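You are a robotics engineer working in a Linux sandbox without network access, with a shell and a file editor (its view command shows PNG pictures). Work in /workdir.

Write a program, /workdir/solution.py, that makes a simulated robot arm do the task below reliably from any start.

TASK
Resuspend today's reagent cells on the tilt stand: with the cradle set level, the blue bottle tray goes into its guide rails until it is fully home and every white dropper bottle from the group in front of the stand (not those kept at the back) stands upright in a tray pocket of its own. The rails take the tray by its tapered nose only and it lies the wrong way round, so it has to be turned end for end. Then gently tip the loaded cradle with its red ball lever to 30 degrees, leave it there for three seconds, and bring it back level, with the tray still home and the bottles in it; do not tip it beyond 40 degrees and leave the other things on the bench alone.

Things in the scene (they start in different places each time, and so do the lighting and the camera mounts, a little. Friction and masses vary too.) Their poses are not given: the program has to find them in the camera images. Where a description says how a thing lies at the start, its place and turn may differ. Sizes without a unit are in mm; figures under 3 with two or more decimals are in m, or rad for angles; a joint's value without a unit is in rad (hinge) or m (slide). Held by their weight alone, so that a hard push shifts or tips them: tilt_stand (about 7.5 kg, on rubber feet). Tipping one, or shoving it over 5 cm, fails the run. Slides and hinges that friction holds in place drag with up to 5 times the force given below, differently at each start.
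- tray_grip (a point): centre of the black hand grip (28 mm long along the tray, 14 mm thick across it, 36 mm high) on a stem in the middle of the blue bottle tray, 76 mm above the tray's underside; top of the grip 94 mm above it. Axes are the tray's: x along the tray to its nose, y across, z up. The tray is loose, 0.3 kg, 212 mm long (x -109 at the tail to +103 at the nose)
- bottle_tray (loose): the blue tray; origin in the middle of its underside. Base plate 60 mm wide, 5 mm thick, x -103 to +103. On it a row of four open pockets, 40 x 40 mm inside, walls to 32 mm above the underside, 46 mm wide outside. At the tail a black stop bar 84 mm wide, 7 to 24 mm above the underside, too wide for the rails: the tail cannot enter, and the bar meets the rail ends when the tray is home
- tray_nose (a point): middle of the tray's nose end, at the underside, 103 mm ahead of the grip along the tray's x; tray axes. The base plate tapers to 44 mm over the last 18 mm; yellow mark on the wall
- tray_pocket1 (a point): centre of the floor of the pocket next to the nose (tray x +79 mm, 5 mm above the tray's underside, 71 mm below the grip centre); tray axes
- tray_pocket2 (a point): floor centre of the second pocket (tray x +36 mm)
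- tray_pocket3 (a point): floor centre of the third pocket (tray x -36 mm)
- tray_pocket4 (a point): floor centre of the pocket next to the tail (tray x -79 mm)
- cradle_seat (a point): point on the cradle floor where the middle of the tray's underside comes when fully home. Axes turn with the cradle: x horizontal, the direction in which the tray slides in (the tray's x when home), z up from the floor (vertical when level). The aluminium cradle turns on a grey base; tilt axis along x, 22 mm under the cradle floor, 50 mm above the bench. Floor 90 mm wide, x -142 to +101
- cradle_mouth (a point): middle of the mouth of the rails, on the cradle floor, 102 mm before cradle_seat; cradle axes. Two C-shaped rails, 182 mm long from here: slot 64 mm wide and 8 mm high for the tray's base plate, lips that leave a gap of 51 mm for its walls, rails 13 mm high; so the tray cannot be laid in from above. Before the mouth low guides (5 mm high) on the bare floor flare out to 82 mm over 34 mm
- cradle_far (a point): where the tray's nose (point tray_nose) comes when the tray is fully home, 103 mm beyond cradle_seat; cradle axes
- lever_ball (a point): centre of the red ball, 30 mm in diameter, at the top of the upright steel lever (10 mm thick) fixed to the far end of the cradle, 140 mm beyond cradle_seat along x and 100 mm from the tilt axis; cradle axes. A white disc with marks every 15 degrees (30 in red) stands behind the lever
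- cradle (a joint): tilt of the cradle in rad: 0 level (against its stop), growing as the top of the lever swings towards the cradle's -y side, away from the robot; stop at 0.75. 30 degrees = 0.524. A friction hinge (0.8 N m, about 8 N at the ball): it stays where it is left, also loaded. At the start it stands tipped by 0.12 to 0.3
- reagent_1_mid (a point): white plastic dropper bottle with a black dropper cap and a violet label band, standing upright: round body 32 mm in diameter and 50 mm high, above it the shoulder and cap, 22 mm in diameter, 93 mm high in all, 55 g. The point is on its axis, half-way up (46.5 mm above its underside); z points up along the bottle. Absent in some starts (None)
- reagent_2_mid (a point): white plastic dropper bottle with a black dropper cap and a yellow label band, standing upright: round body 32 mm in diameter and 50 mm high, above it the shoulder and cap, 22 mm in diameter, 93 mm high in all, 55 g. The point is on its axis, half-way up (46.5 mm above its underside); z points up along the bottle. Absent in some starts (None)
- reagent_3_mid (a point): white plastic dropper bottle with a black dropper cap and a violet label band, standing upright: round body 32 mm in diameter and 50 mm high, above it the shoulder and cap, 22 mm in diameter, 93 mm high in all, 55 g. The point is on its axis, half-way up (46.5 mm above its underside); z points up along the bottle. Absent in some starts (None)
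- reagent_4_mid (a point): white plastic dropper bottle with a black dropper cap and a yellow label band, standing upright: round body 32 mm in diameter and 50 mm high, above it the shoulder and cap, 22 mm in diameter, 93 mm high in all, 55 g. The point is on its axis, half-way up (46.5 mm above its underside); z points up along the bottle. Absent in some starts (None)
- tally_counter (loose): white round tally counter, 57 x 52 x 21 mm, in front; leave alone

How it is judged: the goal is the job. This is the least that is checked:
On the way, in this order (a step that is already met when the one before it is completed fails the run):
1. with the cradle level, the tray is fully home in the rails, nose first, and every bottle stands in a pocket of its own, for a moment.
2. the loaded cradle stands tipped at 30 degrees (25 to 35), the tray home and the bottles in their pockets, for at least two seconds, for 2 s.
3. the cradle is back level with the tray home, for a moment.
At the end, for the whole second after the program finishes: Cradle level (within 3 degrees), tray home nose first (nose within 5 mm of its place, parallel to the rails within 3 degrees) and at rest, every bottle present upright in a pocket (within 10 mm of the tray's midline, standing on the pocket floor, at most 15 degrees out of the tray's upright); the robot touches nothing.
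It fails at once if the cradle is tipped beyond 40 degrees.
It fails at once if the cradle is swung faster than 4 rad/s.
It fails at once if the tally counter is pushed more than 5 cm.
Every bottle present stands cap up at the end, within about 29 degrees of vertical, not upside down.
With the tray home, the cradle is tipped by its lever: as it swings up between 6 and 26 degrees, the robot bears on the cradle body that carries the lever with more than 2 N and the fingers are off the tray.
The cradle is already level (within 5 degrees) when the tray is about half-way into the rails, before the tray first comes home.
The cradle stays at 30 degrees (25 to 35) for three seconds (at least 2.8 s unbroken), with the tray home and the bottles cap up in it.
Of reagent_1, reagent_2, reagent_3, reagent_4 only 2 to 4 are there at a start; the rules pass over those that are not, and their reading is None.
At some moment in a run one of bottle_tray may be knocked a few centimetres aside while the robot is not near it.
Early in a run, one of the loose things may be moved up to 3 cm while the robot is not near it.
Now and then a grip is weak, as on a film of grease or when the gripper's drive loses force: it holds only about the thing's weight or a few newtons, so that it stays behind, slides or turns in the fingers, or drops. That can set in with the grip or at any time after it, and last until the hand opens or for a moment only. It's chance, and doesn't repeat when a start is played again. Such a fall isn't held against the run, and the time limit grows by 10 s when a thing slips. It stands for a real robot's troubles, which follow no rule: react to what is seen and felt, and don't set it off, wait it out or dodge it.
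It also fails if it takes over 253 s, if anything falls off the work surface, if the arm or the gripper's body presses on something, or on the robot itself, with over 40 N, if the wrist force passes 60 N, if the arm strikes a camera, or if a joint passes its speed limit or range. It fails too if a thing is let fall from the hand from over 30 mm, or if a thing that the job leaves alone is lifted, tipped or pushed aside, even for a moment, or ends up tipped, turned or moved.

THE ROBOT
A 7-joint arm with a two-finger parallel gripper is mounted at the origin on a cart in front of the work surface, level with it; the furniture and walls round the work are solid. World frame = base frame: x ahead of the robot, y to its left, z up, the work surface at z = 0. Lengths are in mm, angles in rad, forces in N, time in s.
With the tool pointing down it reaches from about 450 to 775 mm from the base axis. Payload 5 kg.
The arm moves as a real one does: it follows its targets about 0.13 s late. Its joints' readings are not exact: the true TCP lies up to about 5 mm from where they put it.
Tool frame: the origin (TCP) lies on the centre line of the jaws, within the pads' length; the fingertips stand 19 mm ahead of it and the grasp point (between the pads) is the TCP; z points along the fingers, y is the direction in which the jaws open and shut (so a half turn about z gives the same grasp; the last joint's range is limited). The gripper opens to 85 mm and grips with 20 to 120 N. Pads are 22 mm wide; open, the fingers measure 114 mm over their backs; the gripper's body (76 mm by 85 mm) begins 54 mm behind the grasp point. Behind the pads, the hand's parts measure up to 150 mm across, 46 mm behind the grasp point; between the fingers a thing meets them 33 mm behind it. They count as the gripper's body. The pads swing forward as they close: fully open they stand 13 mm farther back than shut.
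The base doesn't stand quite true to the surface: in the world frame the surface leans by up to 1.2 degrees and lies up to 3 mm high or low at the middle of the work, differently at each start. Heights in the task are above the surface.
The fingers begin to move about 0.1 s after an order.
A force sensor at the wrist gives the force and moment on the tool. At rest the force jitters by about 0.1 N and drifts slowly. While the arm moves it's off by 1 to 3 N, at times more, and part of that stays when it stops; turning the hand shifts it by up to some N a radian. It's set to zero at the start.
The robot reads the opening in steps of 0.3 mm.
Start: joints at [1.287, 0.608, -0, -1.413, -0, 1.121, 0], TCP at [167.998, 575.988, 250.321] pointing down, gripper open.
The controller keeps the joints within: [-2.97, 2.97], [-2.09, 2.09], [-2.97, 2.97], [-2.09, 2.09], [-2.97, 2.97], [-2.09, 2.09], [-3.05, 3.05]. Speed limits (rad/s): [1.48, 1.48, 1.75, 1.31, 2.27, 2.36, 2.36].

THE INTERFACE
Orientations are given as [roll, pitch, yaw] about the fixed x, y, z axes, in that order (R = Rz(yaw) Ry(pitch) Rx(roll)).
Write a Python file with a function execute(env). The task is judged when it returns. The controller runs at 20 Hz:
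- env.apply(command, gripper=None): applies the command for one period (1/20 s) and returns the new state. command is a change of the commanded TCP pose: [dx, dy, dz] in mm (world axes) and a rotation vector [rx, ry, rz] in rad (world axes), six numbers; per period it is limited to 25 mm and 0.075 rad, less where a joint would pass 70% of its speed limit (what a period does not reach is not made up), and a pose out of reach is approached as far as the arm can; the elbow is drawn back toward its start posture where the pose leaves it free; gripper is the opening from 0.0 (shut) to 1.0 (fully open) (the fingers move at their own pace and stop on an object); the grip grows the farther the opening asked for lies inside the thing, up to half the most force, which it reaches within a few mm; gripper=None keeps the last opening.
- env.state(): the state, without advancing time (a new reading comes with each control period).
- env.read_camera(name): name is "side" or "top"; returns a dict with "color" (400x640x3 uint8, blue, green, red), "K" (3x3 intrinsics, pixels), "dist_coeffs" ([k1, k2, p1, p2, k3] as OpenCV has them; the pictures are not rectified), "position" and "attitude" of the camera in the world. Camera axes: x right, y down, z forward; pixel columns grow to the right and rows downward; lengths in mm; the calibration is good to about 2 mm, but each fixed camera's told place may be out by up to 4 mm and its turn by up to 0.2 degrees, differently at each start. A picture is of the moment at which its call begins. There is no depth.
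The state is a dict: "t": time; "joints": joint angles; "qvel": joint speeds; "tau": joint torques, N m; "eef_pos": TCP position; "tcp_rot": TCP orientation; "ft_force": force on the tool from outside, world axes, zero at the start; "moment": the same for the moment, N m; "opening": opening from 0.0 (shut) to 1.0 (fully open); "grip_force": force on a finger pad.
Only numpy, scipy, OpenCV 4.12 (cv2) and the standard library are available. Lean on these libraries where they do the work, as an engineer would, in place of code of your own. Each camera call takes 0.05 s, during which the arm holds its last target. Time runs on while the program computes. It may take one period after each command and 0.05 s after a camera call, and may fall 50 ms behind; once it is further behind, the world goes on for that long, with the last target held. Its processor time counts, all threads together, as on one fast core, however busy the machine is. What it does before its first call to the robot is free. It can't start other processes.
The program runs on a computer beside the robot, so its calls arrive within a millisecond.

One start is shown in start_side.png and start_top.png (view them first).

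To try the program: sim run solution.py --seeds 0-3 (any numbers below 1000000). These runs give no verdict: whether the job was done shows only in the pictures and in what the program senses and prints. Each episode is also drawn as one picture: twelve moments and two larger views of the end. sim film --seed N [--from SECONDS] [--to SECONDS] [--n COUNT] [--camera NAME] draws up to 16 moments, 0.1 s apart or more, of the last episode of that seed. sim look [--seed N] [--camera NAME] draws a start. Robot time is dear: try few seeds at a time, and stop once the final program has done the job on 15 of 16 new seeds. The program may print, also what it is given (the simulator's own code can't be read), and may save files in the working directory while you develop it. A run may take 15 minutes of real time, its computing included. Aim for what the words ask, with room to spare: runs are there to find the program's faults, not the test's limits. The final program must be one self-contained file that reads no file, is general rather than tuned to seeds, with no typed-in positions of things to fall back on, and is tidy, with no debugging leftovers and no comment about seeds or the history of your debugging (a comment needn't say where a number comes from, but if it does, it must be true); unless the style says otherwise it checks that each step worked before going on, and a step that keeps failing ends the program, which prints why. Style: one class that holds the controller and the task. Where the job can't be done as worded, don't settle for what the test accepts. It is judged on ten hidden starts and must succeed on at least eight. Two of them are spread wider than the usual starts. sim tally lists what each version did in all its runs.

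View /workdir/start_side.png

View /workdir/start_top.png

```bash
cd /workdir; ls -la; sim --help; sim run --help; sim look --help; sim film --help; nproc; python3 -V
```

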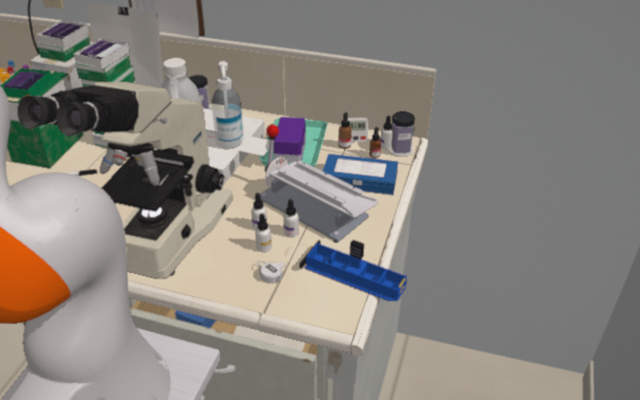

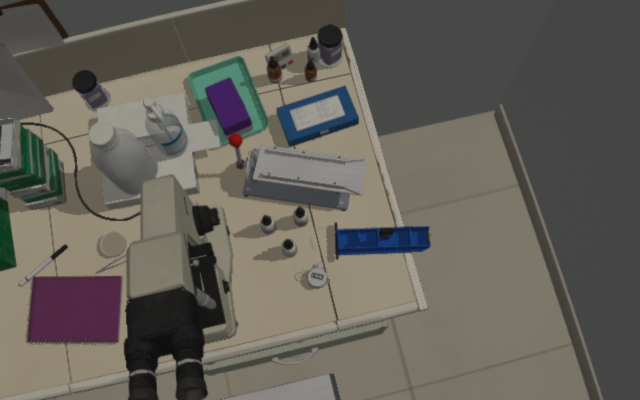

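```text
total 592
drwxr-xr-x  3 agent agent   4096 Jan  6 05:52 .
drwxr-xr-x 23 root  root    4096 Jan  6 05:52 ..
drwxr-xr-x  2 agent agent   4096 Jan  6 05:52 pics
-rw-r--r--  1 agent agent 331659 Jan  1  1970 start_side.png
-rw-r--r--  1 agent agent 260175 Jan  1  1970 start_top.png
usage: sim [-h] {run,look,film,tally} ...

positional arguments:
  {run,look,film,tally}

options:
  -h, --help            show this help message and exit
usage: sim run [-h] [--seeds SEEDS] [--film] program

positional arguments:
  program

options:
  -h, --help     show this help message and exit
  --seeds SEEDS
  --film
usage: sim look [-h] [--seed SEED] [--camera CAMERA]

options:
  -h, --help       show this help message and exit
  --seed SEED
  --camera CAMERA
usage: sim film [-h] [--seed SEED] [--from START] [--to STOP] [--n N]
                [--camera CAMERA]

options:
  -h, --help       show this help message and exit
  --seed SEED
  --from START
  --to STOP
  --n N
  --camera CAMERA
4
Python 3.13.15
```

```bash
cd /workdir; ls pics; sim look --seed 1; sim look --seed 2 --camera top; ls -la pics; sim tally; python3 -c "import cv2,scipy,numpy;print(cv2.__version__,scipy.__version__,numpy.__version__)"; pip list 2>/dev/null
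```

```text
picture: /workdir/pics/look_1.png
picture: /workdir/pics/look_2.png
total 600
drwxr-xr-x 2 agent agent   4096 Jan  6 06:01 .
drwxr-xr-x 3 agent agent   4096 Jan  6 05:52 ..
-rw-r--r-- 1 agent agent 331634 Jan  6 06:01 look_1.png
-rw-r--r-- 1 agent agent 271326 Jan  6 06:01 look_2.png
no runs yet
4.12.0 1.16.1 2.3.5
```

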